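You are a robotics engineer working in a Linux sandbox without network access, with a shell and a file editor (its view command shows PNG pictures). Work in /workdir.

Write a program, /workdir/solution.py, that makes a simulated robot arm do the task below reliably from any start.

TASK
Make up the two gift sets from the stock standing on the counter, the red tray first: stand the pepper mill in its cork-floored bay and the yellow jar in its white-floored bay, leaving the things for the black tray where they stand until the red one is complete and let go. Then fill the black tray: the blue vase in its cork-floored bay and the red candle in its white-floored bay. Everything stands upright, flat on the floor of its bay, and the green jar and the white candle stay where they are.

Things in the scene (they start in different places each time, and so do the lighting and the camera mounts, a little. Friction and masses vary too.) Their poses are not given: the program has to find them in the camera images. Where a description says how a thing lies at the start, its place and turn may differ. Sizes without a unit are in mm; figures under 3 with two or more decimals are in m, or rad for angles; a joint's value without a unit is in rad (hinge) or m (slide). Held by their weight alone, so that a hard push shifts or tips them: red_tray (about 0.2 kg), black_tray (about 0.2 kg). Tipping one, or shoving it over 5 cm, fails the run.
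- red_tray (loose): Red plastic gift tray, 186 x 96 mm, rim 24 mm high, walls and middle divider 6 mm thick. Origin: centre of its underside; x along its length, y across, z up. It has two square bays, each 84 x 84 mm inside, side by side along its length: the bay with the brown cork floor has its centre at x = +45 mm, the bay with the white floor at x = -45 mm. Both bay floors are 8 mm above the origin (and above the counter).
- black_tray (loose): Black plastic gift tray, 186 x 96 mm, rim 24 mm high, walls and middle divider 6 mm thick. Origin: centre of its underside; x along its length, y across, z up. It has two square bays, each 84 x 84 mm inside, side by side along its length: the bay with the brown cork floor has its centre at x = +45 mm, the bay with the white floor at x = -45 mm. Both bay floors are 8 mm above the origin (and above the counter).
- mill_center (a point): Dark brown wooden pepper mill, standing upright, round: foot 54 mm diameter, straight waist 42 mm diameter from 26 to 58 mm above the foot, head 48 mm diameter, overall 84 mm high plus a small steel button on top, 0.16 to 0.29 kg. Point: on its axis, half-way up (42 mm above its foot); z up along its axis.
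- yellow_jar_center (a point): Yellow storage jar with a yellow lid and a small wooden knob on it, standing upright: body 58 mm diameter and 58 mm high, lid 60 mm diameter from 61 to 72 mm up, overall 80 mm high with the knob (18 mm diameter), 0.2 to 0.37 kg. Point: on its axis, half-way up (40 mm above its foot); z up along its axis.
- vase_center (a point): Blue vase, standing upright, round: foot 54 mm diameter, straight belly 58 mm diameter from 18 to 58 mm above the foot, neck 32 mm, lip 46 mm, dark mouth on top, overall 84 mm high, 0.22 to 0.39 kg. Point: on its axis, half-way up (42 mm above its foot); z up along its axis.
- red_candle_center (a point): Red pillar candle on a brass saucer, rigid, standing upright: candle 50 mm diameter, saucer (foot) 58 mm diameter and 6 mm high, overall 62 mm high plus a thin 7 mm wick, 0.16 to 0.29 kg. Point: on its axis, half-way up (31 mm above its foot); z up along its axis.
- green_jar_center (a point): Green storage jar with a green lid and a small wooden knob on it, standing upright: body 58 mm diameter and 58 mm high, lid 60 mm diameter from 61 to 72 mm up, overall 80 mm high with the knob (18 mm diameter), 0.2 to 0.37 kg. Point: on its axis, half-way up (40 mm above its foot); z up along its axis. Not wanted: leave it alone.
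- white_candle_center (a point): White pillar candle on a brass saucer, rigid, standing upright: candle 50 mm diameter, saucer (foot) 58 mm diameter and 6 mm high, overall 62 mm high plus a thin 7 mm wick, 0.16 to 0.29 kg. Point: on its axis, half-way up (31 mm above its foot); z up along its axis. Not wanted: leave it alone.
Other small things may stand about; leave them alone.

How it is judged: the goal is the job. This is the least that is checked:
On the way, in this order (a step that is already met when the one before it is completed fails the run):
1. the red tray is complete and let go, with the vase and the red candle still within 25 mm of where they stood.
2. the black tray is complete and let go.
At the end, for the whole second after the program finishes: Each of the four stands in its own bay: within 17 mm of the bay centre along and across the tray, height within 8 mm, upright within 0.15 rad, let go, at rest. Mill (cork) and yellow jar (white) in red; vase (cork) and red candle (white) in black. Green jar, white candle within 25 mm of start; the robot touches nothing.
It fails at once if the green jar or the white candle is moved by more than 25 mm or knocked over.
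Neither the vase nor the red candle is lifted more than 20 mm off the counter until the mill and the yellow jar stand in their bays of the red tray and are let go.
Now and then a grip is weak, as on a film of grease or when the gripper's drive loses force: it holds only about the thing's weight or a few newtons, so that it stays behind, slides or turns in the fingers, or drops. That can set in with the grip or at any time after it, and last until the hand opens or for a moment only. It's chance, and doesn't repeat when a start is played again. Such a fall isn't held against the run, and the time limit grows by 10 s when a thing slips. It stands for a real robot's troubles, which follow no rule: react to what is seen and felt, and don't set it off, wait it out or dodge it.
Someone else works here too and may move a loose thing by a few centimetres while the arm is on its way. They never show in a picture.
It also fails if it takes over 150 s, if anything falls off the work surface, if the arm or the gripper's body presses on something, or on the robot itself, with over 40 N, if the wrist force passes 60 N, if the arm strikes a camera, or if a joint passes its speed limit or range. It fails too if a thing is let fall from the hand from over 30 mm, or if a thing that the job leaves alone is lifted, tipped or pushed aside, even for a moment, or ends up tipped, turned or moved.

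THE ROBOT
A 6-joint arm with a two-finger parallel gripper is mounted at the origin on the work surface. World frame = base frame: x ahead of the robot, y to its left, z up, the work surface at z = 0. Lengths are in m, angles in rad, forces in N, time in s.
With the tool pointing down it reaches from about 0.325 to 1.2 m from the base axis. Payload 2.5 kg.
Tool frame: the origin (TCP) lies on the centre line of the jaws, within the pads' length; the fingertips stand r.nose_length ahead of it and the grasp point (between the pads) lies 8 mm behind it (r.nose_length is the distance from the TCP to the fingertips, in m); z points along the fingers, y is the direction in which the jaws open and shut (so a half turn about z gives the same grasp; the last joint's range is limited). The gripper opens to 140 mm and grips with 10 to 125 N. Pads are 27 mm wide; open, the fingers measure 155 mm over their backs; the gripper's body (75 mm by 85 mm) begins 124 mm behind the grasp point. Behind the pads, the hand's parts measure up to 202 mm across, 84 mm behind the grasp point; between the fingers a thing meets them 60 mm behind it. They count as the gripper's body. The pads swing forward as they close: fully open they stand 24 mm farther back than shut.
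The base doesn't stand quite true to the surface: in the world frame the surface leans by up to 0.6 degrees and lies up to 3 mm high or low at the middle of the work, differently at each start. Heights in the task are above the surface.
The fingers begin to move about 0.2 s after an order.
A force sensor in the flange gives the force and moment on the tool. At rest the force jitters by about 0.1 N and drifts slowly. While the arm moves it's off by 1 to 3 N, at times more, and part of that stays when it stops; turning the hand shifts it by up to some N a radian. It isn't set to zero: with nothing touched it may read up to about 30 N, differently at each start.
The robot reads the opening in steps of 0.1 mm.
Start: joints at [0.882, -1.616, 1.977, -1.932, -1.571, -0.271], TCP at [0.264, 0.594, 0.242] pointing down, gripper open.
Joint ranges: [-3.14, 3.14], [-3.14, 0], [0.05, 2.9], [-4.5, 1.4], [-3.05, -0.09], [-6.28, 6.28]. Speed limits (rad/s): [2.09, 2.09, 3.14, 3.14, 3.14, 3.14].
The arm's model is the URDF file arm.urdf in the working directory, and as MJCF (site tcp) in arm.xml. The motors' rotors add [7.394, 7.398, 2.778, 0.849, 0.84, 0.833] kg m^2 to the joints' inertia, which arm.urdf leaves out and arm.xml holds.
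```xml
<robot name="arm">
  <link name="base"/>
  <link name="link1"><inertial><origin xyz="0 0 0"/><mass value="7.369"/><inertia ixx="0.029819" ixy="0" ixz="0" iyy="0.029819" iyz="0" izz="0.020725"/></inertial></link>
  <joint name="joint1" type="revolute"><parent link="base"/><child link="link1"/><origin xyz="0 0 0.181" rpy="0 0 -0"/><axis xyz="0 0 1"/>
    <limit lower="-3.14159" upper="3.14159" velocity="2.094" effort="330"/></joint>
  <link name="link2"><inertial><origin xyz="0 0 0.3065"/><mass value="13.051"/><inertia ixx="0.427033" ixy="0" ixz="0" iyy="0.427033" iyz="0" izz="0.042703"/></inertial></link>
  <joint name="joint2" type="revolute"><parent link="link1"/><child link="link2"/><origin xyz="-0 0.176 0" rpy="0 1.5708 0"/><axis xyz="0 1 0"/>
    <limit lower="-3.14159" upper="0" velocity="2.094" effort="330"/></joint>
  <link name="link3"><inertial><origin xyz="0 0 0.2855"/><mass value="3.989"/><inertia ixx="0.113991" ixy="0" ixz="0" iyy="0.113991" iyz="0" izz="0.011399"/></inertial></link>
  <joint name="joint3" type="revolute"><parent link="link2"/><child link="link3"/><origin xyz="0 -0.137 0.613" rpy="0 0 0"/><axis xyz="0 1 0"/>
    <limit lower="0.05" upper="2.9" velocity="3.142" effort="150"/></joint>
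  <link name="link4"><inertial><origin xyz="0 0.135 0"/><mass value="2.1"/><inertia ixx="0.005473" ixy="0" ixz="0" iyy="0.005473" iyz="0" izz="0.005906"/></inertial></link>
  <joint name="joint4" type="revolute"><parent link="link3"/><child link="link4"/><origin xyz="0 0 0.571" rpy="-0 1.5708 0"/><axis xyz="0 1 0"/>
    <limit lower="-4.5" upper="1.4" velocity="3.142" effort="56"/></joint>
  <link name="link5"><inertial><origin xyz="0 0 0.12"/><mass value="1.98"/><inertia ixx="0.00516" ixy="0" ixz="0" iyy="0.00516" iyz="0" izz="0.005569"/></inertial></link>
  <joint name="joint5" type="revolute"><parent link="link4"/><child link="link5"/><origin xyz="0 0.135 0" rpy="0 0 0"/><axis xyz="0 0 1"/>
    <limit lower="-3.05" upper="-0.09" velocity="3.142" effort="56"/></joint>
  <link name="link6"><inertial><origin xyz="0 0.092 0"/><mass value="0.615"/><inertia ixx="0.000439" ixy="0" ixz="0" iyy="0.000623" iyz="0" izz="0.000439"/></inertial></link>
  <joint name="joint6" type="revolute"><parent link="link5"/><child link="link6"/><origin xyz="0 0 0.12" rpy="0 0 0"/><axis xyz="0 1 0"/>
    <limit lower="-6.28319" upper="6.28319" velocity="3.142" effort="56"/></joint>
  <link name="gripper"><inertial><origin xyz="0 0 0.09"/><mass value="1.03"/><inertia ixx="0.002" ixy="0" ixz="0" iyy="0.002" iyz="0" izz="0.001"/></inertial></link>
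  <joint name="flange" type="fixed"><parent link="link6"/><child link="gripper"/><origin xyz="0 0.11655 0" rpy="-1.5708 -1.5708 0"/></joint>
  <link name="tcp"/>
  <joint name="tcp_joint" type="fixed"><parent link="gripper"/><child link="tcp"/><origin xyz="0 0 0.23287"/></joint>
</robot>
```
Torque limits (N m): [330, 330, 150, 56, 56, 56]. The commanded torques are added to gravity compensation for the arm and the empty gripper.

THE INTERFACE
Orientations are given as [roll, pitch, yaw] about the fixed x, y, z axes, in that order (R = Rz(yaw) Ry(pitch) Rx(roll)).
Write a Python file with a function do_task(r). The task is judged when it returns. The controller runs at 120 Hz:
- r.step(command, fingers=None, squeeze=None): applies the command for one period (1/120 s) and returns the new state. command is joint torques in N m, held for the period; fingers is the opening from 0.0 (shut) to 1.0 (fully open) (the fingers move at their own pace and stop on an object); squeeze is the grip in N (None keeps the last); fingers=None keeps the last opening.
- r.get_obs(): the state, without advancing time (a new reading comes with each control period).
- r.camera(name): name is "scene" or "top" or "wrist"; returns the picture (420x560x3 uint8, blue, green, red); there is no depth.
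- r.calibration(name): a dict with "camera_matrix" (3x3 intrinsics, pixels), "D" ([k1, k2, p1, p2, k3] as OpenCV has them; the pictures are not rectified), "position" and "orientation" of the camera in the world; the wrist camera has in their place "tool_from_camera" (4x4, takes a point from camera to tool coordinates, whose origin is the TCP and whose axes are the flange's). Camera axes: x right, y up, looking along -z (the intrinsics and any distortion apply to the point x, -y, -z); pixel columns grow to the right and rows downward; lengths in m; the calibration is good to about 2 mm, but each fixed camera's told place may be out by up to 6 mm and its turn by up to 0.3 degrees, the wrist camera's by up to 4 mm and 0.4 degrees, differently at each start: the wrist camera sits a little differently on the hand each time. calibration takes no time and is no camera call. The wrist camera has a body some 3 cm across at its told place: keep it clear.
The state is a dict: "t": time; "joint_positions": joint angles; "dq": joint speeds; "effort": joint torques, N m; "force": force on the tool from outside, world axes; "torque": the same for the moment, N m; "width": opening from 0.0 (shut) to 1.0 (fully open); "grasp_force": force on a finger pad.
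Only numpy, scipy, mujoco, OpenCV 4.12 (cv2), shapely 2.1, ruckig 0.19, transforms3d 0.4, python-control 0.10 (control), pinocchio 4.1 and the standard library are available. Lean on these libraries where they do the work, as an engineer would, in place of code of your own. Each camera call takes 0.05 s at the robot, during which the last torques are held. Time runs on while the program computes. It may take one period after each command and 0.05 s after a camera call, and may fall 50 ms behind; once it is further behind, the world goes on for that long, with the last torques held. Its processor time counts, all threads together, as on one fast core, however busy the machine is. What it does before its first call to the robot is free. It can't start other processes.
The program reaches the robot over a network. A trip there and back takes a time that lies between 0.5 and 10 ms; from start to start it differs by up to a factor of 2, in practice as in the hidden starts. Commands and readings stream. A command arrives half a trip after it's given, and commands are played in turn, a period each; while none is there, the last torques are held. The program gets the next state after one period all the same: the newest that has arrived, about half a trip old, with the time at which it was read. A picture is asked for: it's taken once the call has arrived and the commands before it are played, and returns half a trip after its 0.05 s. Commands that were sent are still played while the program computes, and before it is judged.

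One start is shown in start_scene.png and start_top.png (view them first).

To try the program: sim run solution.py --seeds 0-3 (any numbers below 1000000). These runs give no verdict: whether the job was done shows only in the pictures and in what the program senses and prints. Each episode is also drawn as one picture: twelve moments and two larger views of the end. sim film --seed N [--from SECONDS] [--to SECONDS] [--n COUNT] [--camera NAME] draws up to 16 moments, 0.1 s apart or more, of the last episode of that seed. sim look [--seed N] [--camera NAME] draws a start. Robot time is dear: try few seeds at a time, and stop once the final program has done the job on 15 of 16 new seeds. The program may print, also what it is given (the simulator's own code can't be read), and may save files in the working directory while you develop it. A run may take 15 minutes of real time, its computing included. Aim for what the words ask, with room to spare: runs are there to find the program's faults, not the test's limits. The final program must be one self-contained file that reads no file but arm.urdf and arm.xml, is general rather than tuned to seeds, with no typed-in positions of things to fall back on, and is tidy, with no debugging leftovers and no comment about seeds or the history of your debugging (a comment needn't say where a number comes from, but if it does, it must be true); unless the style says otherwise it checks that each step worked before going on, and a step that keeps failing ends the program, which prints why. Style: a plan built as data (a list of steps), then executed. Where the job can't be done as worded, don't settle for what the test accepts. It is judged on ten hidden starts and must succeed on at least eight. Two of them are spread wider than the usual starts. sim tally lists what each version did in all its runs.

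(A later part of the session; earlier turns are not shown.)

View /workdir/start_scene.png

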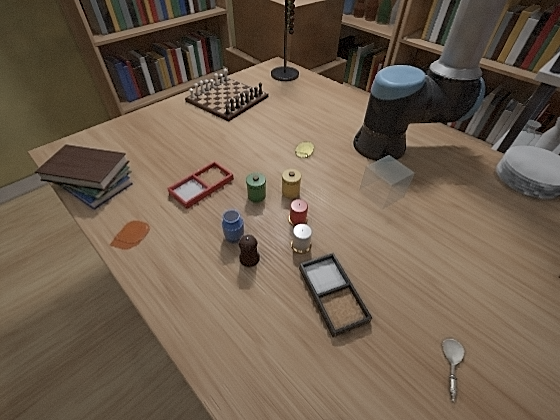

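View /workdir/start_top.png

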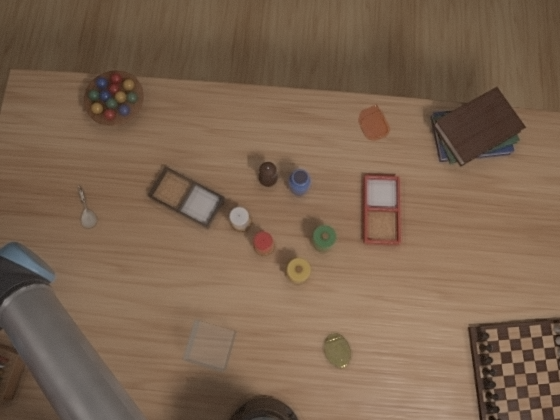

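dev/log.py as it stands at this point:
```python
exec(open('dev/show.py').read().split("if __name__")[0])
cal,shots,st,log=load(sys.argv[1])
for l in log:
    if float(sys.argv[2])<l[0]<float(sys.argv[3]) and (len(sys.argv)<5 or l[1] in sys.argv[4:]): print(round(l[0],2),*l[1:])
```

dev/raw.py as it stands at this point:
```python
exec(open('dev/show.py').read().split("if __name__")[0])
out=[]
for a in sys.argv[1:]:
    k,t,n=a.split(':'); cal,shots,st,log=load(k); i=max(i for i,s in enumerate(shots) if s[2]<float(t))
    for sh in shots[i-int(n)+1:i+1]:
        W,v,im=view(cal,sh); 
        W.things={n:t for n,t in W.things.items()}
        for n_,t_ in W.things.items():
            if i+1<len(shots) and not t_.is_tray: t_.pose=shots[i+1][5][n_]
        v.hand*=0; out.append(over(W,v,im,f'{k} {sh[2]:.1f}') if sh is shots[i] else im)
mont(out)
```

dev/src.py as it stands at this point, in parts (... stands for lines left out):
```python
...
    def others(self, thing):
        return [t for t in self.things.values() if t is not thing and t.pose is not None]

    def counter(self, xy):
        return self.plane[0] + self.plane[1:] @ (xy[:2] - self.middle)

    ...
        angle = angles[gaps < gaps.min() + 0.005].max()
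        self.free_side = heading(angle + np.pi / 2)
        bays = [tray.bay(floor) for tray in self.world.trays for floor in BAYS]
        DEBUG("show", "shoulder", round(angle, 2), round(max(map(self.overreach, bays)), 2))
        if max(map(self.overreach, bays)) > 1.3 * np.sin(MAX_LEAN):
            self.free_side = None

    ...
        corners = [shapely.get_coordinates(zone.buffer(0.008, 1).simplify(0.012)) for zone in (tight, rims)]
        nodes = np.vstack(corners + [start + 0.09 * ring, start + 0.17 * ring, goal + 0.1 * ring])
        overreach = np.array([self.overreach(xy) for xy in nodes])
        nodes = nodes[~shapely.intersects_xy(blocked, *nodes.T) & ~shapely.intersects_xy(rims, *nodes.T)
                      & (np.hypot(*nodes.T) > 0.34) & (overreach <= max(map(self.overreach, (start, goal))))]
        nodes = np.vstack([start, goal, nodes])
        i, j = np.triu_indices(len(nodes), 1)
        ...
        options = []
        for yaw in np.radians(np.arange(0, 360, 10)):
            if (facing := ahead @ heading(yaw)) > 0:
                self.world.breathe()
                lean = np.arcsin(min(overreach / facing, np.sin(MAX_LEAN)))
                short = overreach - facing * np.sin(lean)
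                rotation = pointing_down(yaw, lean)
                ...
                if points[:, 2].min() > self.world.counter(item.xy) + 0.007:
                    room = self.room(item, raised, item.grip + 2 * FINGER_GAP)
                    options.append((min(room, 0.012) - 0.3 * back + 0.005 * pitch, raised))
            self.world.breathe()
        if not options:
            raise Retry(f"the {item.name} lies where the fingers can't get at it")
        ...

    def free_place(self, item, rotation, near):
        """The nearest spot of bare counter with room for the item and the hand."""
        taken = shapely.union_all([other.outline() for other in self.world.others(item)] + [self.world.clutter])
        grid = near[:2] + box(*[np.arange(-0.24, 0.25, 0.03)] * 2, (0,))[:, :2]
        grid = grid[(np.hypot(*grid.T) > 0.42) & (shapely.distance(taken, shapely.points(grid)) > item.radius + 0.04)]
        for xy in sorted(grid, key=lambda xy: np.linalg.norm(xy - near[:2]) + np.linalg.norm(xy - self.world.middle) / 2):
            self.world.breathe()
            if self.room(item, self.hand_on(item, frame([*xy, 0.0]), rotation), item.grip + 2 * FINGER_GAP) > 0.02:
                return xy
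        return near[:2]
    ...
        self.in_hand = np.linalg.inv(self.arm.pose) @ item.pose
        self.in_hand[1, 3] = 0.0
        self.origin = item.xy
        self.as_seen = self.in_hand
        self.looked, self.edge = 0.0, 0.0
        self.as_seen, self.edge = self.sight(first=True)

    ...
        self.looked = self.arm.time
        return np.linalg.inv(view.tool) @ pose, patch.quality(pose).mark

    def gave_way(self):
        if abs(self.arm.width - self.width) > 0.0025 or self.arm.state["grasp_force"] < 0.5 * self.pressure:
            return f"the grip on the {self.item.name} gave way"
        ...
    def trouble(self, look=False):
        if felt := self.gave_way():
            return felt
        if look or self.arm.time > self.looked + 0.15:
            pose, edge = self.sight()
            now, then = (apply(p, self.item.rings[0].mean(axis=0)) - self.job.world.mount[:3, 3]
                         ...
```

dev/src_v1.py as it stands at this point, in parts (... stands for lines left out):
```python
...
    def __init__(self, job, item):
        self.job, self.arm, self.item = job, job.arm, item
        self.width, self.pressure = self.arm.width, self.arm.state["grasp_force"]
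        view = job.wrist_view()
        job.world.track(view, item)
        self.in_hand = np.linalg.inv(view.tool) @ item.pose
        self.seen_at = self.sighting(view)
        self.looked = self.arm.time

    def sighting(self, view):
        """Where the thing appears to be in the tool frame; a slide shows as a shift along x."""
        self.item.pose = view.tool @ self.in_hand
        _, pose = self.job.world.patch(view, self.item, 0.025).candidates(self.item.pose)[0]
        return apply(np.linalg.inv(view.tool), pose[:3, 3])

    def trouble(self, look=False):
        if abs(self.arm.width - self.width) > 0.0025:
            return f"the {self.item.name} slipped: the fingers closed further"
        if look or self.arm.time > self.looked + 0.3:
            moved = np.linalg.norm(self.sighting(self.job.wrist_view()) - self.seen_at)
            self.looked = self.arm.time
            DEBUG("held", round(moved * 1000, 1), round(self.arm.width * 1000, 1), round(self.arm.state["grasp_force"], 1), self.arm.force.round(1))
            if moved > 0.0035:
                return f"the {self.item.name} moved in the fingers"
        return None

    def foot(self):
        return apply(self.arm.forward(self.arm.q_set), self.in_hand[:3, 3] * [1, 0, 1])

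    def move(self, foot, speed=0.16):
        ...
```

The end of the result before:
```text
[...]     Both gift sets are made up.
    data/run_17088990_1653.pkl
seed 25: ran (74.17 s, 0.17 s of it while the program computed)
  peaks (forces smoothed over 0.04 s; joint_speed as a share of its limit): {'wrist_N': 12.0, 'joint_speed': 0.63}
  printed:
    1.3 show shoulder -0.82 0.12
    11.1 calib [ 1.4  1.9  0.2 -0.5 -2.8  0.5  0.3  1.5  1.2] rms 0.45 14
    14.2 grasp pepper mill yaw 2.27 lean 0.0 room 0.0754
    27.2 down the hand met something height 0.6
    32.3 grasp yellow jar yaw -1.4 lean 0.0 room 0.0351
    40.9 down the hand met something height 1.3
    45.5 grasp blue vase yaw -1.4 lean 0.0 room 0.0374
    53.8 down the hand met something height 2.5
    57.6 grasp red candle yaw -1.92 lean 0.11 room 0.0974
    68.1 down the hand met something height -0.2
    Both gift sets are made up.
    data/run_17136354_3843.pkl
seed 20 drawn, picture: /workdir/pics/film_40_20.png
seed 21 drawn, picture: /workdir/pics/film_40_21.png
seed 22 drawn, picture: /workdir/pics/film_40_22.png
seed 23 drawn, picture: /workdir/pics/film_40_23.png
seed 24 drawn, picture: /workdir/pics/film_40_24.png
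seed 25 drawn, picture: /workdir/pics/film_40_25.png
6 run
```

```bash
cd /workdir; python3 dev/log.py 12352 66 68.5 held; python3 dev/raw.py 12352:67.7:4;  sim film --seed 10 --from 134 --to 160 --n 16 --camera wrist;  python3 dev/log.py 12352 13 27 route
```

View /workdir/m.png

```bash
cd /workdir; cp $(ls -t pics/part_* | head -1) m2.png
```

View /workdir/m2.png

```text
66.18 held 0.2 2.3 0.7 0.63
66.42 held 0.2 0.9 0.66 0.63
66.64 held 0.5 2.7 0.78 0.63
66.88 held 0.0 1.1 0.7 0.63
67.1 held 0.5 2.7 0.78 0.63
67.33 held 0.2 2.3 0.72 0.63
67.56 held 0.4 7.6 0.83 0.63
picture: /workdir/pics/part_1_10.png
14.54 route [ 0.453 -0.005] [(array([0.475, 0.185]), False), (array([0.678, 0.299]), False), (array([0.788, 0.011]), False), (array([ 0.788, -0.078]), False), (array([ 0.534, -0.208]), False)]
17.12 route [0.475 0.185] [(array([0.622, 0.27 ]), False), (array([0.788, 0.011]), False), (array([ 0.788, -0.078]), False), (array([ 0.534, -0.208]), False)]
18.92 route [0.622 0.27 ] [(array([0.788, 0.011]), False), (array([ 0.788, -0.078]), False), (array([ 0.534, -0.208]), False)]
21.61 route [0.788 0.011] [(array([ 0.833, -0.067]), False), (array([ 0.534, -0.208]), False)]
22.87 route [ 0.833 -0.067] [(array([ 0.534, -0.208]), False)]
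```

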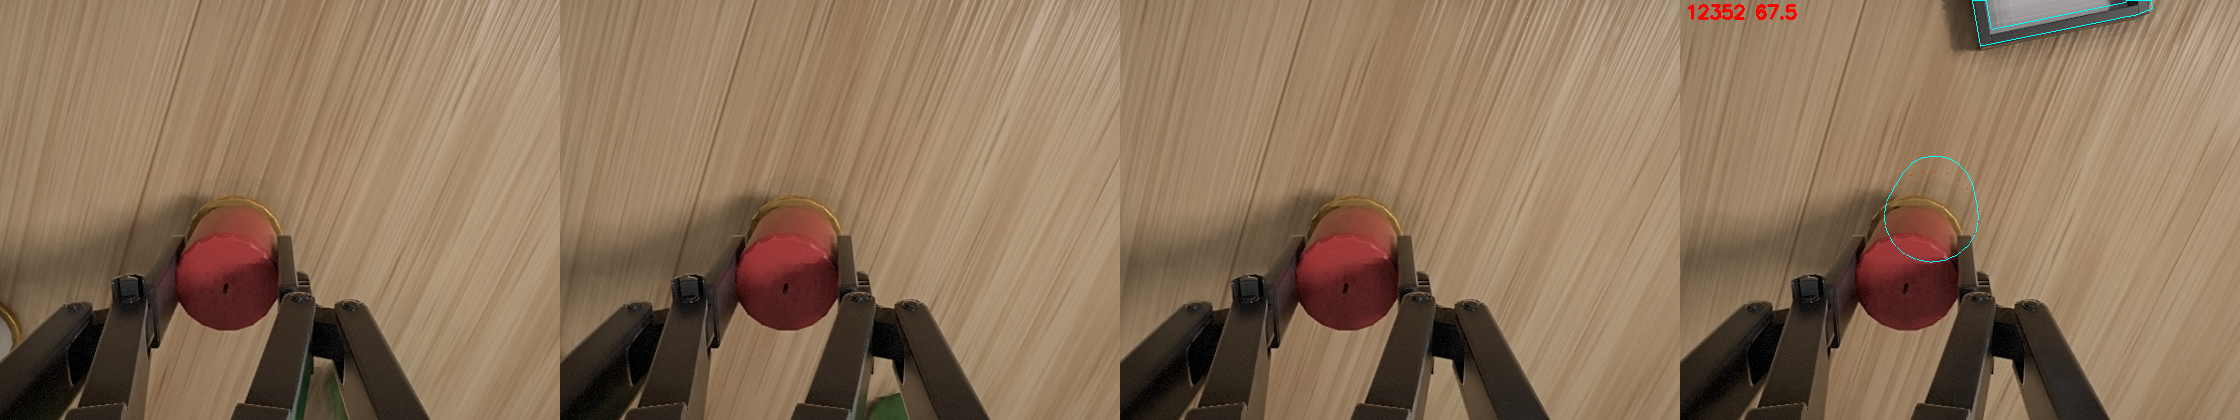

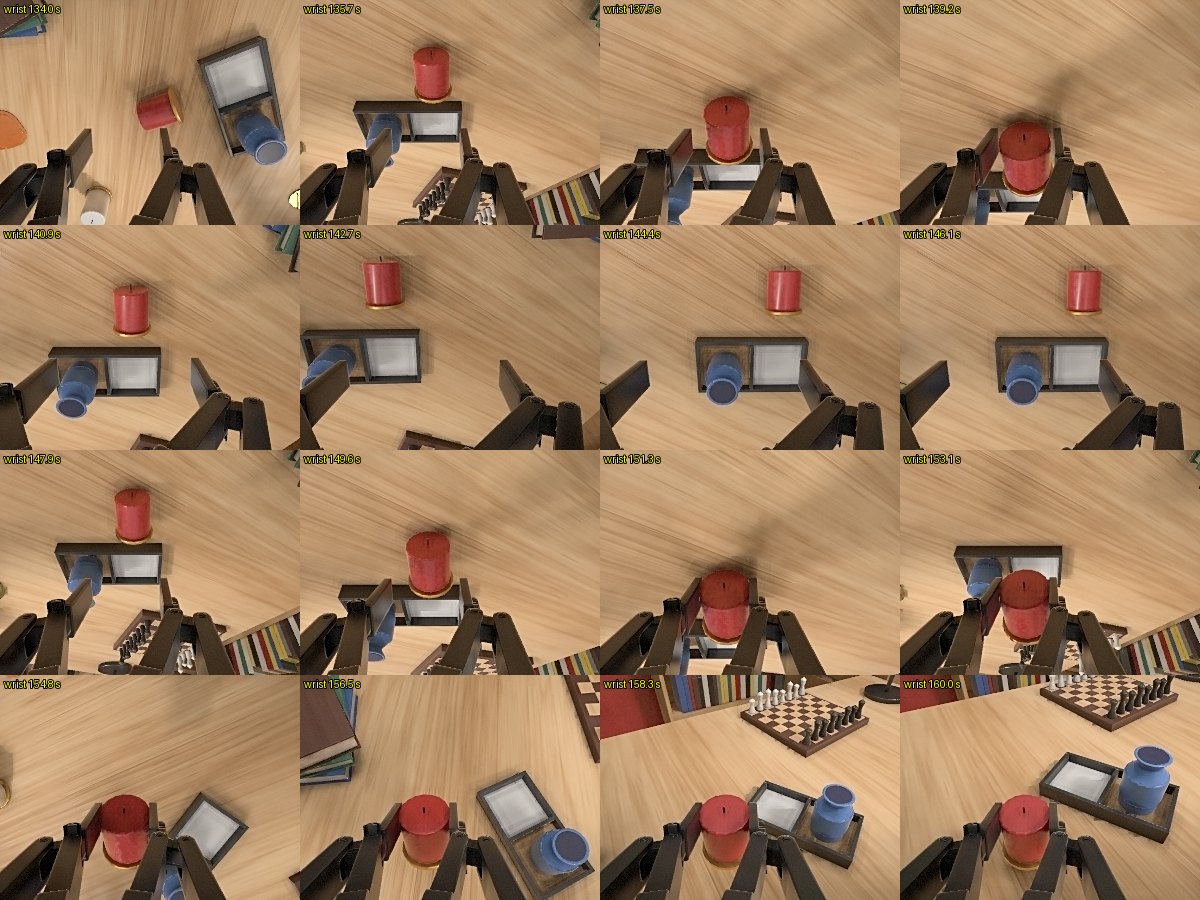

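```bash
cd /workdir; python3 - <<'EOF'
exec(open('dev/ed.py').read())
between("        self.as_seen = self.in_hand\n","    def gave_way",'''        view = job.wrist_view()
        item.pose = view.tool @ self.in_hand
        patch = job.world.patch(view, item, 0.015)
        pose = patch.candidates(item.pose)[0][1]
        for step in (4.0, 1.5):
            pose = refine([patch], pose, (0, 1, 2), self.arm.breathe, step)
        self.as_seen, self.mark = np.linalg.inv(view.tool) @ pose, patch.quality(pose).mark
        self.looked = self.arm.time

    def has_moved(self):
        """Whether the wrist camera sees the thing's top elsewhere in the hand than at first."""
        view = self.job.wrist_view()
        self.item.pose = view.tool @ self.as_seen
        patch = self.job.world.patch(view, self.item, 0.012)
        pose = refine([patch], self.item.pose, (0, 1, 2), self.arm.breathe, evaluations=30)
        self.looked = self.arm.time
        now, then = (apply(p, self.item.rings[0].mean(axis=0)) - view.pose[:3, 3] for p in (pose, self.item.pose))
        ray = then / np.linalg.norm(then)
        across, farther = np.linalg.norm(np.cross(now, ray)), (now - then) @ ray
        # Seen from straight above, a slide shows only as a change of size, which is the rougher measure.
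        from_above = np.hypot(*ray[:2]) < 0.3
        DEBUG("held", round(across * 1000, 1), round(farther * 1000, 1), round(patch.quality(pose).mark, 2), round(self.mark, 2))
        return across > 0.0022 or (from_above and farther > 0.007) or patch.quality(pose).mark < 0.5 * self.mark

''')
between("        if look or self.arm.time > self.looked","    def foot",'''        if (look or self.arm.time > self.looked + 0.15) and self.has_moved():
            return f"the {self.item.name} moved in the fingers"
        return None

''')
rep('''    def counter(self''','''    def work_area(self):
        return shapely.union_all([thing.outline() for thing in self.things.values()]).convex_hull.buffer(0.1)

    def counter(self''')
rep('''        nodes = nodes[~shapely.intersects_xy(blocked, *nodes.T) & ~shapely.intersects_xy(rims, *nodes.T)
''','''        nodes = nodes[shapely.intersects_xy(world.work_area().difference(blocked).difference(rims), *nodes.T)
''')
between("        taken = shapely.union_all","            self.world.breathe()\n            if self.room",'''        taken = shapely.union_all([other.outline() for other in self.world.others(item)] + [self.world.clutter])
        free = self.world.work_area().difference(taken.buffer(item.radius + 0.04))
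        grid = near[:2] + box(*[np.arange(-0.24, 0.25, 0.03)] * 2, (0,))[:, :2]
        grid = grid[shapely.intersects_xy(free, *grid.T) & (np.hypot(*grid.T) > 0.42)]
        for xy in sorted(grid, key=lambda xy: np.linalg.norm(xy - near[:2])):
''')
rep('''        DEBUG("show", "shoulder", round(angle, 2), round(max(map(self.overreach, bays)), 2))
''','''        DEBUG("show", "shoulder", round(angle, 2), round(max(map(self.overreach, bays)), 2))
''')
save()
EOF
grep -v 'DEBUG(' dev/src.py > solution.py; python3 -m pyflakes solution.py 2>&1 | head; awk 'length>120' solution.py; cat solution.py | sed -n 1,560p
```

```bash
cd /workdir; sed -n '560,960p' solution.py
```

```bash
cd /workdir; sed -n '960,$p' solution.py
```

```text
solution.py:602:9: local variable 'res' is assigned to but never used
        return frame(pivot + change[:3] / 1000, turn(*change[3:] / (80 if patches[0].thing.is_tray else 25))) @ frame(-pivot) @ pose
"""Make up two gift sets: stand four things from the counter in the bays of two trays.

The fixed cameras find everything roughly. The wrist camera, calibrated on the
scene itself, gives the exact places and watches the thing in the hand. The job
is the list PLAN at the end of the file; every step checks its own result.
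"""
import itertools
import time
from collections import namedtuple
from dataclasses import dataclass

import cv2
import numpy as np
import pinocchio as pin
import ruckig
import shapely
from scipy.interpolate import CubicSpline
from scipy.optimize import least_squares, minimize
from scipy.sparse.csgraph import dijkstra
from scipy.spatial.transform import Rotation

cv2.setNumThreads(1)

DT = 1 / 120
UP = np.array([0.0, 0.0, 1.0])


class Failure(Exception):
    """The job cannot go on."""


class Retry(Exception):
    """This try at a step did not work, but another one may."""


# ---------------------------------------------------------------- geometry

def frame(position, rotation=np.eye(3)):
    pose = np.eye(4)
    pose[:3, :3], pose[:3, 3] = rotation, position
    return pose


def apply(pose, points):
    return np.asarray(points) @ pose[:3, :3].T + pose[:3, 3]


def turn(x=0.0, y=0.0, z=0.0):
    return pin.exp3(np.array([x, y, z], float))


def pointing_down(yaw, lean=0.0):
    """The tool's rotation; a lean takes the wrist to the side away from the camera."""
    return turn(z=yaw) @ turn(y=-lean) @ turn(x=np.pi)


def heading(angle):
    return np.array([np.cos(angle), np.sin(angle)])


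def yaw_of(pose):
    return np.arctan2(pose[1, 0], pose[0, 0])


def tilt_of(pose):
    return np.arccos(np.clip(pose[2, 2], -1, 1))


def box(xs, ys, zs):
    return np.array(list(itertools.product(xs, ys, zs)))


def circles(*profile, count=20):
    """Points on circles about the z axis, from (height, diameter) pairs in mm."""
    x, y = heading(np.linspace(0, 2 * np.pi, count, endpoint=False))
    return np.array([np.c_[d / 2 * x, d / 2 * y, np.full(count, z)] for z, d in profile]) / 1000


def lathe(*profile):
    return circles(*profile).reshape(-1, 3)


def shadow(points):
    """The convex outline of points as seen from above."""
    return shapely.multipoints(points[..., :2].reshape(-1, 2)).convex_hull


# ---------------------------------------------------------------- the things

RIM, FLOOR, BAY_HALF = 0.024, 0.008, 0.042
BAYS = {"cork": 0.045, "white": -0.045}


@dataclass(eq=False)
class Thing:
    """Something on the counter; pose is that of the centre of its underside."""
    name: str
    colour: str
    solids: list              # convex point sets that make up the coloured body
    height: float
    radius: float = 0.0       # the widest part of a round thing
    grip: float = 0.0         # the width that the pads close on
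    top: np.ndarray = None    # the solid of its upper part
    rings: np.ndarray = None  # the sharp circles on its top
    trim: np.ndarray = None   # a part of another colour: knob, button or saucer
    pose: np.ndarray = None
    in_doubt: bool = False    # it may have moved or tipped since it was last seen

    @property
    def is_tray(self):
        return self.radius == 0.0

    @property
    def xy(self):
        return self.pose[:2, 3]

    @property
    def upright(self):
        return tilt_of(self.pose) < 0.01

    def bay(self, floor):
        return apply(self.pose, [BAYS[floor], 0.0, FLOOR])

    def outline(self):
        """What it covers of the counter."""
        return shadow(apply(self.pose, np.vstack(self.solids if self.is_tray else [*self.solids, self.trim])))


FLOORS = {colour: box((BAYS[floor] - BAY_HALF, BAYS[floor] + BAY_HALF), (-BAY_HALF, BAY_HALF), (FLOOR,))
          for colour, floor in (("brown", "cork"), ("white", "white"))}


def catalogue():
    walls = [box((-0.093, 0.093), (y - 0.003, y + 0.003), (0.004, RIM)) for y in (-0.045, 0.045)]
    walls += [box((x - 0.003, x + 0.003), (-0.048, 0.048), (0.004, RIM)) for x in (-0.09, 0.0, 0.09)]
    mill = dict(solids=[lathe((0, 54), (12, 54), (26, 42)), lathe((26, 42), (58, 42)),
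                        lathe((58, 44), (62, 48), (74, 48), (84, 30))],
                height=0.084, radius=0.027, grip=0.047, top=lathe((62, 48), (74, 48), (84, 30)),
                rings=circles((71, 46), (88, 6), count=96), trim=lathe((84, 7), (90, 5)))
    jar = dict(solids=[lathe((0, 58), (61, 58), (72, 60))], height=0.080, radius=0.030, grip=0.060,
               top=lathe((61, 60), (72, 60)), rings=circles((72, 59.5), (80, 17), count=96),
               trim=lathe((72, 18), (80, 18)))
    vase = dict(solids=[lathe((0, 54), (18, 58), (58, 58), (72, 32)), lathe((74, 32), (84, 46))],
                height=0.084, radius=0.029, grip=0.058, top=lathe((54, 58), (58, 58), (84, 46)),
                rings=circles((84, 45), (84, 38), count=96), trim=lathe((84, 38)))
    candle = dict(solids=[lathe((6, 50), (62, 50))], height=0.062, radius=0.029, grip=0.050,
                  top=lathe((54, 50), (62, 50)), rings=circles((62, 50), count=96), trim=lathe((0, 58), (6, 58)))
    things = [Thing("red tray", "red", walls, RIM), Thing("black tray", "black", walls, RIM),
              Thing("pepper mill", "brown", **mill), Thing("yellow jar", "yellow", **jar),
              Thing("blue vase", "blue", **vase), Thing("red candle", "red", **candle),
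              Thing("green jar", "green", **jar), Thing("white candle", "white", **candle)]
    return {thing.name: thing for thing in things}


# ---------------------------------------------------------------- the hand

STROKE, PAD_HALF = 0.140, 0.0135
WRIST_TO_TCP, WRIST_OFFSET, SHOULDER_OFFSET = 0.349, 0.174, 0.17


def pad_setback(width):
    """How far the pads stand behind their place with the hand shut; they swing on 100 mm links."""
    return 0.1 * (1 - np.sqrt(1 - (width / 0.2 - 0.049) ** 2))


def hand_solids(width, nose):
    """The fingers and their links in the tool frame, drawn a little too large."""
    tip, y = nose - pad_setback(width), width / 2
    pad = np.vstack([box((-0.015, 0.015), (y - 0.001, y + 0.009), (tip + 0.003,)),
                     box((-0.015, 0.015), (y - 0.001, y + 0.020), (tip - 0.070,))])
    links = np.vstack([box((-0.021, 0.021), (y - 0.006, y + 0.034), (tip - 0.072,)),
                       box((-0.021, 0.021), (0.012, 0.065), (-0.160,))])
    return [solid * [1, side, 1] for solid in (pad, links) for side in (-1, 1)]


def hand_points(width, nose):
    """Points on the outside of the hand in the tool frame, from the fingertips to the wrist."""
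    back = np.array([0.0, 0.015, 0.030, 0.045, 0.060, 0.066, 0.072, 0.085, 0.100, 0.120, 0.145, 0.200, 0.280, 0.360])
    across = width / 2 + np.interp(back, [0.0, 0.060, 0.072], [0.011, 0.016, 0.032])
    deep = np.interp(back, [0.060, 0.072, 0.120, 0.145], [PAD_HALF, 0.021, 0.021, 0.045])
    tip = nose - pad_setback(width)
    return np.vstack([box((-x, x), (-y, y), (tip - b,)) for x, y, b in zip(deep, across, back)])


# ---------------------------------------------------------------- the pictures

# How well a pixel fits each colour (1 and over: surely, -1 and under: surely not). The arguments are
# log(red/green), log(blue/green) and log(green), each less that of the bare counter.
COLOURS = {
    "red": lambda a, b, v: [(a - 0.16) / 0.12, (a + b - 0.17) / 0.2],
    "green": lambda a, b, v: [(-0.16 - a) / 0.14, (0.1 - b) / 0.08],
    "blue": lambda a, b, v: [(b - 0.25) / 0.2],
    "yellow": lambda a, b, v: [(-0.11 - a - b) / 0.08, (a + 0.26) / 0.06],
    "white": lambda a, b, v: [(b - a - 0.15) / 0.13, (0.38 - b) / 0.06, (b - 0.04) / 0.06, (v + 0.3) / 0.15],
    "black": lambda a, b, v: [(-0.25 - v) / 0.15, (b - a - 0.13 - 0.15 * v) / 0.08, (0.4 - b) / 0.06,
                              (b + 0.03) / 0.05],
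    "dark": lambda a, b, v: [(-0.35 - v) / 0.2, (0.13 - a) / 0.06, (0.4 - b) / 0.06, (b + 0.12) / 0.05],
    "brown": lambda a, b, v: [(-0.28 - v) / 0.2, (a + b - 0.06 - 0.06 * v) / 0.08, (a + 0.07) / 0.05,
                              (0.45 - a) / 0.08],
}
LOOK_ALIKE = {"brown": ("red", "black"), "red": ("red", "brown"), "black": ("brown", "blue"),
              "yellow": ("green",), "white": ("blue", "black"), "blue": ("black", "white"), "green": ()}


class View:
    """One picture, with the place it was taken from."""

    def __init__(self, image, calibration, pose, tool=None, hand=()):
        self.K, self.D = np.array(calibration["camera_matrix"]), np.array(calibration["D"], float)
        self.tool = tool
        self.place(pose)
        self.shape = image.shape[:2]
        self.hand = self.draw([apply(tool, solid) for solid in hand])
        log = cv2.LUT(cv2.GaussianBlur(image, (3, 3), 0), np.log(np.arange(256, dtype=np.float32) + 4))
        blue, green, red = cv2.split(log)
        self.features = [red - green, blue - green, green]
        sample = np.array([f[40:-40:8, 60:-60:8][self.hand[40:-40:8, 60:-60:8] == 0] for f in self.features])
        wood = np.median(sample, axis=1)
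        for _ in range(2):
            distance = np.abs(sample[:2] - wood[:2, None]).sum(axis=0)
            wood = np.median(sample[:, distance <= np.median(distance)], axis=1)
        for feature, level in zip(self.features, wood):
            feature -= level

    def place(self, pose):
        self.pose = pose
        self.from_world = np.diag([1.0, -1.0, -1.0, 1.0]) @ np.linalg.inv(pose)

    def project(self, points):
        p = apply(self.from_world, points)
        u = np.clip(p[..., :2] / np.maximum(p[..., 2:], 0.01), -1.5, 1.5)
        u = u * (1 + self.D[0] * np.minimum((u * u).sum(axis=-1, keepdims=True), 1.0))
        return u * self.K.diagonal()[:2] + self.K[:2, 2]

    def ground(self, pixels, z):
        """The points at height z that are seen at these pixels."""
        u = cv2.undistortPoints(np.reshape(pixels, (-1, 1, 2)).astype(float), self.K, self.D)[:, 0]
        rays = np.c_[u, np.ones(len(u))] @ self.from_world[:3, :3]
        return self.pose[:3, 3] + rays * (z - self.pose[2, 3]) / rays[:, 2:]

    def draw(self, solids, corner=(0, 0), shape=None):
        mask = np.zeros(shape or self.shape, np.uint8)
        for solid in solids:
            hull = cv2.convexHull(np.rint((self.project(solid) - corner) * 16).astype(np.int32))
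            cv2.fillConvexPoly(mask, hull, 1, shift=4)
        return mask

    def colour(self, name, window):
        if name == "black" and self.tool is None:    # from afar, a thin rim takes on the hue of its surroundings
            name = "dark"
        tests = COLOURS[name](*(feature[window] for feature in self.features))
        return np.clip(np.minimum.reduce(tests), -1, 1)

    def edges(self, window):
        """Edge strength (0 to 1) times the cosine and the sine of twice the edge's direction."""
        xx = yy = xy = 0
        for feature, gain in zip(self.features, (2, 2, 1)):
            x, y = (cv2.Sobel(feature[window], -1, dx, 1 - dx, scale=gain) for dx in (1, 0))
            xx, yy, xy = xx + x * x, yy + y * y, xy + x * y
        return np.dstack([yy - xx, -2 * xy]) / (xx + yy + 0.25)[..., None]


# colour: the share of the thing that has its colour; spill: the same just around it;
# mark: how clearly its top circle (a tray's white floor) shows; seen: the share that is in sight.
Quality = namedtuple("Quality", "colour spill mark seen")


def surround(mask):
    """A band around the mask, beyond the blur of its edge."""
    return cv2.dilate(mask, None, iterations=4) > cv2.dilate(mask, None, iterations=2)


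def edges_along(curves, step):
    """The values of View.edges that closed curves of pixels would cause, times their length."""
    x, y = np.moveaxis(np.roll(curves, step, axis=1) - np.roll(curves, -step, axis=1), 2, 0) / (2 * step)
    return np.dstack([x * x - y * y, 2 * x * y]) / (np.hypot(x, y) + 1e-9)[..., None]


class Patch:
    """The part of a view around a thing, as evidence for and against each pose of it."""

    def __init__(self, view, thing, others, reach):
        self.view, self.thing = view, thing
        points, margin = apply(thing.pose, np.vstack(thing.solids)), np.array([reach, reach, 0.004])
        pixels = view.project(box(*zip(points.min(axis=0) - margin, points.max(axis=0) + margin)))
        low = np.floor(pixels.min(axis=0)).astype(int).clip(-150, 700)
        high = np.ceil(pixels.max(axis=0)).astype(int).clip(low + 1, 701)
        self.corner, self.shape = low, tuple((high - low)[::-1])
        first, last = low.clip(0, view.shape[::-1]), high.clip(0, view.shape[::-1])
        window = np.s_[first[1]:last[1], first[0]:last[0]]
        inner = np.s_[first[1] - low[1]:last[1] - low[1], first[0] - low[0]:last[0] - low[0]]
        self.visible, body, extra = np.zeros((3, *self.shape), np.float32)
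        self.edges = np.zeros((*self.shape, 2), np.float32)
        if (last > first).all():
            self.visible[inner] = 1 - view.hand[window]
            body[inner] = view.colour(thing.colour, window)
            if thing.is_tray:
                extra[inner] = view.colour("white", window)
            else:
                self.edges[inner] = view.edges(window)
        for other in others:
            covered = cv2.dilate(self.draw(other.pose, other.solids), None) > 0
            body[covered & ((body < 0) | (other.colour in LOOK_ALIKE[thing.colour]))] = 0
            extra[covered] = 0
            if other.is_tray and thing.colour in FLOORS:
                body[self.draw(other.pose, [FLOORS[thing.colour]]) > 0] = 0
        self.evidence = [body * self.visible, (extra if thing.is_tray else 2 * body) * self.visible]
        self.edges *= self.visible[..., None]
        self.edge_weight = 0.7 * thing.radius * view.K[0, 0] / np.linalg.norm(view.pose[:3, 3] - thing.pose[:3, 3])

    def draw(self, pose, solids):
        return self.view.draw([apply(pose, solid) for solid in solids], self.corner, self.shape)

    def masks(self, pose):
        """The body, and a tray's white floor or a round thing's top (its glossy sides mirror other colours)."""
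        body = self.draw(pose, self.thing.solids)
        if self.thing.is_tray:
            return [body, self.draw(pose, [FLOORS["white"]]) & ~body]
        return [body, self.draw(pose, [self.thing.top])]

    def rings(self, pose):
        """The pixels along the top's circles, and the edge expected at each; small circles count extra."""
        pixels = self.view.project(apply(pose, self.thing.rings)) - self.corner
        expected = edges_along(pixels, 1)
        length = np.linalg.norm(expected, axis=2, keepdims=True).sum(axis=1, keepdims=True) + 1e-9
        return pixels.astype(np.float32), expected * np.sqrt(length[0] / length)

    def agreement(self, pixels, expected):
        return (cv2.remap(self.edges, pixels, None, cv2.INTER_LINEAR) * expected).sum()

    def score(self, pose):
        total = sum(cv2.sumElems(cv2.copyTo(e, m))[0] for e, m in zip(self.evidence, self.masks(pose)))
        return total if self.thing.is_tray else total + self.edge_weight * self.agreement(*self.rings(pose))

    def quality(self, pose):
        body, top = self.masks(pose)
        inside = self.evidence[0][(body if self.thing.is_tray else top) > 0]
        around = self.evidence[0][surround(body) > top]
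        colour = (inside[inside != 0] + 0.5).clip(0, 1).sum() / max(np.count_nonzero(inside), 0.35 * inside.size, 1)
        spill = np.count_nonzero(around > 0.5) / max(np.count_nonzero(around), 1)
        if self.thing.is_tray:
            white = np.count_nonzero(self.evidence[1][top > 0] > 0) / max(top.sum(), 1)
            return Quality(colour, spill, white, np.count_nonzero(inside) / max(inside.size, 1))
        pixels, expected = self.rings(pose)
        seen = cv2.remap(self.visible, pixels, None, cv2.INTER_NEAREST)
        mark = self.agreement(pixels, expected) / ((np.linalg.norm(expected, axis=2) * seen).sum() + 1e-6)
        return Quality(colour, spill, mark, seen[0].mean())

    def candidates(self, pose, count=1):
        """The best places for the thing, turned and as high as in pose, as (score, pose) pairs."""
        masks = self.masks(pose)
        x, y, w, h = cv2.boundingRect(masks[0] | surround(masks[0]))
        if w == 0:
            return []
        layers = [(evidence, mask - np.float32(surround(mask) > masks[0]))
                  for evidence, mask in zip(self.evidence, masks)]
        if not self.thing.is_tray:
            pixels, expected = self.rings(pose)
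            columns, rows = np.rint(pixels).astype(int).clip(0, np.subtract(self.shape[::-1], 1)).reshape(-1, 2).T
            template = np.zeros_like(self.edges)
            np.add.at(template, (rows, columns), self.edge_weight * expected.reshape(-1, 2))
            layers.append((self.edges, template))
        response = sum(cv2.matchTemplate(evidence, template[y:y + h, x:x + w], cv2.TM_CCORR)
                       for evidence, template in layers)
        mark = apply(pose, UP * 0.8 * self.thing.height)
        found = []
        for _ in range(count):
            _, score, _, at = cv2.minMaxLoc(response)
            cv2.circle(response, at, max(w, h) // 2, -1e9, -1)
            point = self.view.ground(self.view.project(mark) + np.subtract(at, (x, y)), mark[2])[0]
            found.append((score, frame(point - mark) @ pose))
        return found


class SidePatch(Patch):
    """A patch for a round thing that lies on its side: it goes by the silhouette, not by the top."""

    def masks(self, pose):
        body = self.draw(pose, self.thing.solids)
        return [body, np.zeros_like(body)]

    def rings(self, pose):
        silhouette = self.draw(pose, [*self.thing.solids, self.thing.trim])
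        contours, _ = cv2.findContours(silhouette, cv2.RETR_EXTERNAL, cv2.CHAIN_APPROX_NONE)
        pixels = np.float32(max(contours, key=len, default=[0, 0])).reshape(1, -1, 2)
        return pixels, 0.5 * edges_along(pixels, 2)


def refine(patches, pose, axes, breathe, step=1.5, evaluations=None):
    """The pose near the given one that fits best. axes: 0-2 shift along x, y, z; 3-5 turn about them."""
    pivot = apply(pose, UP * patches[0].thing.height * 0.8)

    def moved(steps):
        change = np.zeros(6)
        change[list(axes)] = steps
        return frame(pivot + change[:3] / 1000, turn(*change[3:] / (80 if patches[0].thing.is_tray else 25))) @ frame(-pivot) @ pose

    def cost(steps):
        breathe()
        return -sum(patch.score(moved(steps)) for patch in patches)

    n = len(axes)
    options = {"initial_simplex": np.vstack([np.zeros(n), step * np.eye(n)]), "xatol": 0.2, "fatol": np.inf,
               "maxfev": evaluations or 10 * n * n}
    return moved(minimize(cost, np.zeros(n), method="Nelder-Mead", options=options).x)


# ---------------------------------------------------------------- the world as seen

class World:
    """Where the counter and the things are, kept up to date from the pictures."""

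    def __init__(self, mount, breathe):
        self.things = catalogue()
        self.mount = np.array(mount)     # the wrist camera in the tool frame
        self.breathe = breathe
        self.middle = np.zeros(2)
        self.plane = np.zeros(3)         # the counter's height at middle, and its slopes
        self.clutter = shapely.Polygon()

    @property
    def trays(self):
        return [t for t in self.things.values() if t.is_tray]

    @property
    def items(self):
        return [t for t in self.things.values() if not t.is_tray]

    def others(self, thing):
        return [t for t in self.things.values() if t is not thing and t.pose is not None]

    def work_area(self):
        return shapely.union_all([thing.outline() for thing in self.things.values()]).convex_hull.buffer(0.1)

    def counter(self, xy):
        return self.plane[0] + self.plane[1:] @ (xy[:2] - self.middle)

    def correct_slope(self, start, end, rise):
        """Take in that, by touch, the counter rises this much more from start to end than was thought."""
        way = end[:2] - start[:2]
        self.plane = self.plane + np.r_[0.0, way * rise / (way @ way + 0.2 ** 2)]

    def over_tray(self, xy, margin):
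        return any((np.abs(apply(np.linalg.inv(tray.pose), [*xy[:2], 0])[:2]) - margin < (0.093, 0.048)).all()
                   for tray in self.trays)

    def support(self, thing, xy):
        """The height at which the thing would stand there."""
        return self.counter(xy) + (FLOOR if not thing.is_tray and self.over_tray(xy, 0.0) else 0.0)

    def stand(self, thing, pose):
        """Put the thing upright on its support at the place of pose."""
        xy = pose[:2, 3]
        thing.pose = frame([*xy, self.support(thing, xy)], turn(z=yaw_of(pose) * thing.is_tray))

    def patch(self, view, thing, reach, kind=Patch):
        self.breathe()
        return kind(view, thing, [other for other in self.others(thing) if not other.in_doubt], reach)

    def search(self, view, thing, reach, yaws=(0.0,), count=1):
        """Likely poses of the thing within reach of its present one, the best first."""
        patch, found = self.patch(view, thing, reach), []
        for yaw in yaws:
            found += patch.candidates(thing.pose @ frame(np.zeros(3), turn(z=yaw)), count)
            self.breathe()
        poses = []
        for _, pose in sorted(found, key=lambda pair: -pair[0]):
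            if all(np.linalg.norm(pose[:2, 3] - better[:2, 3]) > 0.025 for better in poses):
                poses.append(pose)
        return poses

    def fit(self, view, thing, pose):
        """Stand the thing at the pose near the given one that fits the view best; returns the quality."""
        self.stand(thing, pose)
        patch = self.patch(view, thing, 0.02)
        self.stand(thing, refine([patch], thing.pose, (0, 1, 5) if thing.is_tray else (0, 1), self.breathe))
        return patch.quality(thing.pose)

    def discover(self, top, scene):
        """Find every thing in the top view; the side view picks the true one among look-alikes."""
        def astray(thing, pose):
            """The stock stands about the trays, so a far-off match is a worse one."""
            return 0.0 if thing.is_tray else np.linalg.norm(pose[:2, 3] - np.mean([t.xy for t in self.trays], axis=0))

        for thing in self.things.values():
            thing.pose = frame(top.ground(top.K[:2, 2], 0.0)[0])
            yaws = np.radians(np.arange(0, 360, 10)) if thing.is_tray else (0.0,)
            places = [pose for pose in self.search(top, thing, 0.58, yaws, 2 if thing.is_tray else 16)
                      if np.linalg.norm(pose[:2, 3]) > 0.31 and astray(thing, pose) < 0.5
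                      and self.vacant(thing, pose[:2, 3])]
            rated = [(0.0, None)]
            for pose in places[:4]:
                fits = [self.fit(top, thing, pose)]
                pose = thing.pose
                fits += [self.fit(scene, thing, near) for near in self.search(scene, thing, 0.025)]
                rating = sum((q.colour - q.spill + q.mark) * q.seen for q in fits)
                rated.append((rating - 1.5 * astray(thing, pose), pose))
            best, thing.pose = max(rated, key=lambda pair: pair[0])
            if best < 0.7:
                raise Retry(f"the {thing.name} is not to be seen")
        self.middle = np.mean([item.xy for item in self.items], axis=0)
        self.find_clutter(top)

    def find_clutter(self, top):
        """Outline whatever else is not bare counter; glass shows only as a slightly paler patch."""
        a, b, v = (cv2.GaussianBlur(feature, (0, 0), 2) for feature in top.features)
        paler = cv2.morphologyEx(np.maximum(b - a, -0.03), cv2.MORPH_TOPHAT, np.ones((55, 55)))
        sharp = sum(np.hypot(cv2.Sobel(f, -1, 1, 0), cv2.Sobel(f, -1, 0, 1)) for f in (b - a, v / 3)) > 0.11
        self.breathe()
        foreign = np.uint8((paler > 0.085) | (np.hypot(a, b) > 0.15) | (v < -1.1))
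        for thing in self.things.values():
            foreign[cv2.dilate(top.draw([apply(thing.pose, np.vstack(thing.solids))]), None, iterations=8) > 0] = 0
        contours, _ = cv2.findContours(cv2.morphologyEx(foreign, cv2.MORPH_OPEN, np.ones((5, 5))),
                                       cv2.RETR_EXTERNAL, cv2.CHAIN_APPROX_NONE)
        self.breathe()
        shapes = [shapely.Polygon(top.ground(c, 0.0)[:, :2]).buffer(0) for c in contours
                  if cv2.contourArea(c) > 120 and sharp[c[:, 0, 1], c[:, 0, 0]].mean() > 0.4]
        self.clutter = shapely.union_all(shapes).simplify(0.004)

    def believable(self, thing, q):
        if thing.is_tray:
            return q.colour - q.spill > 0.6 and q.seen > 0.35
        hidden_colour = thing.colour in FLOORS and self.over_tray(thing.xy, 0.0)
        return (q.colour > 0.55 or hidden_colour) and q.mark > 0.45 and q.seen > 0.75 and self.vacant(thing, thing.xy)

    def vacant(self, thing, xy):
        return all(np.linalg.norm(other.xy - xy) > 0.04 for other in self.others(thing)
                   if other.is_tray == thing.is_tray and not other.in_doubt)

    def track(self, view, thing):
        """Update an upright thing from a wrist view; False (and no change) if it isn't clearly seen."""
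        before = thing.pose
        if self.patch(view, thing, 0.004).quality(before).seen < 0.35:
            return False
        turns = np.radians(np.arange(-24, 25, 6)) if thing.is_tray else (0.0,)
        for reach, yaws in ((0.015, (0.0,)), (0.07, turns)):
            for pose in self.search(view, thing, reach, yaws)[:1]:
                q = self.fit(view, thing, pose)
                if self.believable(thing, q):
                    return True
            thing.pose = before
        return False

    def best_posture(self, views, item, kind, tilts, azimuths):
        """Try these tilts all over the first view and refine the best in all views; returns (pose, qualities)."""
        start = item.pose
        patch, guesses = self.patch(views[0], item, 0.16, kind), []
        for tilt in tilts:
            found = []
            for azimuth in np.linspace(0, 2 * np.pi, azimuths, endpoint=False):
                found += patch.candidates(frame(start[:3, 3] + UP * item.radius * np.sin(tilt),
                                                turn(z=azimuth) @ turn(y=tilt)))
                self.breathe()
            guesses += sorted(found, key=lambda guess: -guess[0])[:2]
        fits = []
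        for _, item.pose in guesses:
            patches, pose = [self.patch(view, item, 0.035, kind) for view in views], item.pose
            for axes, step in (((0, 1, 2), 5.0), (range(6), 2.5)):
                pose = refine(patches, pose, axes, self.breathe, step, 25 * len(axes))
            sunk = self.counter(item.xy) - apply(pose, np.vstack(item.solids))[:, 2].min()
```

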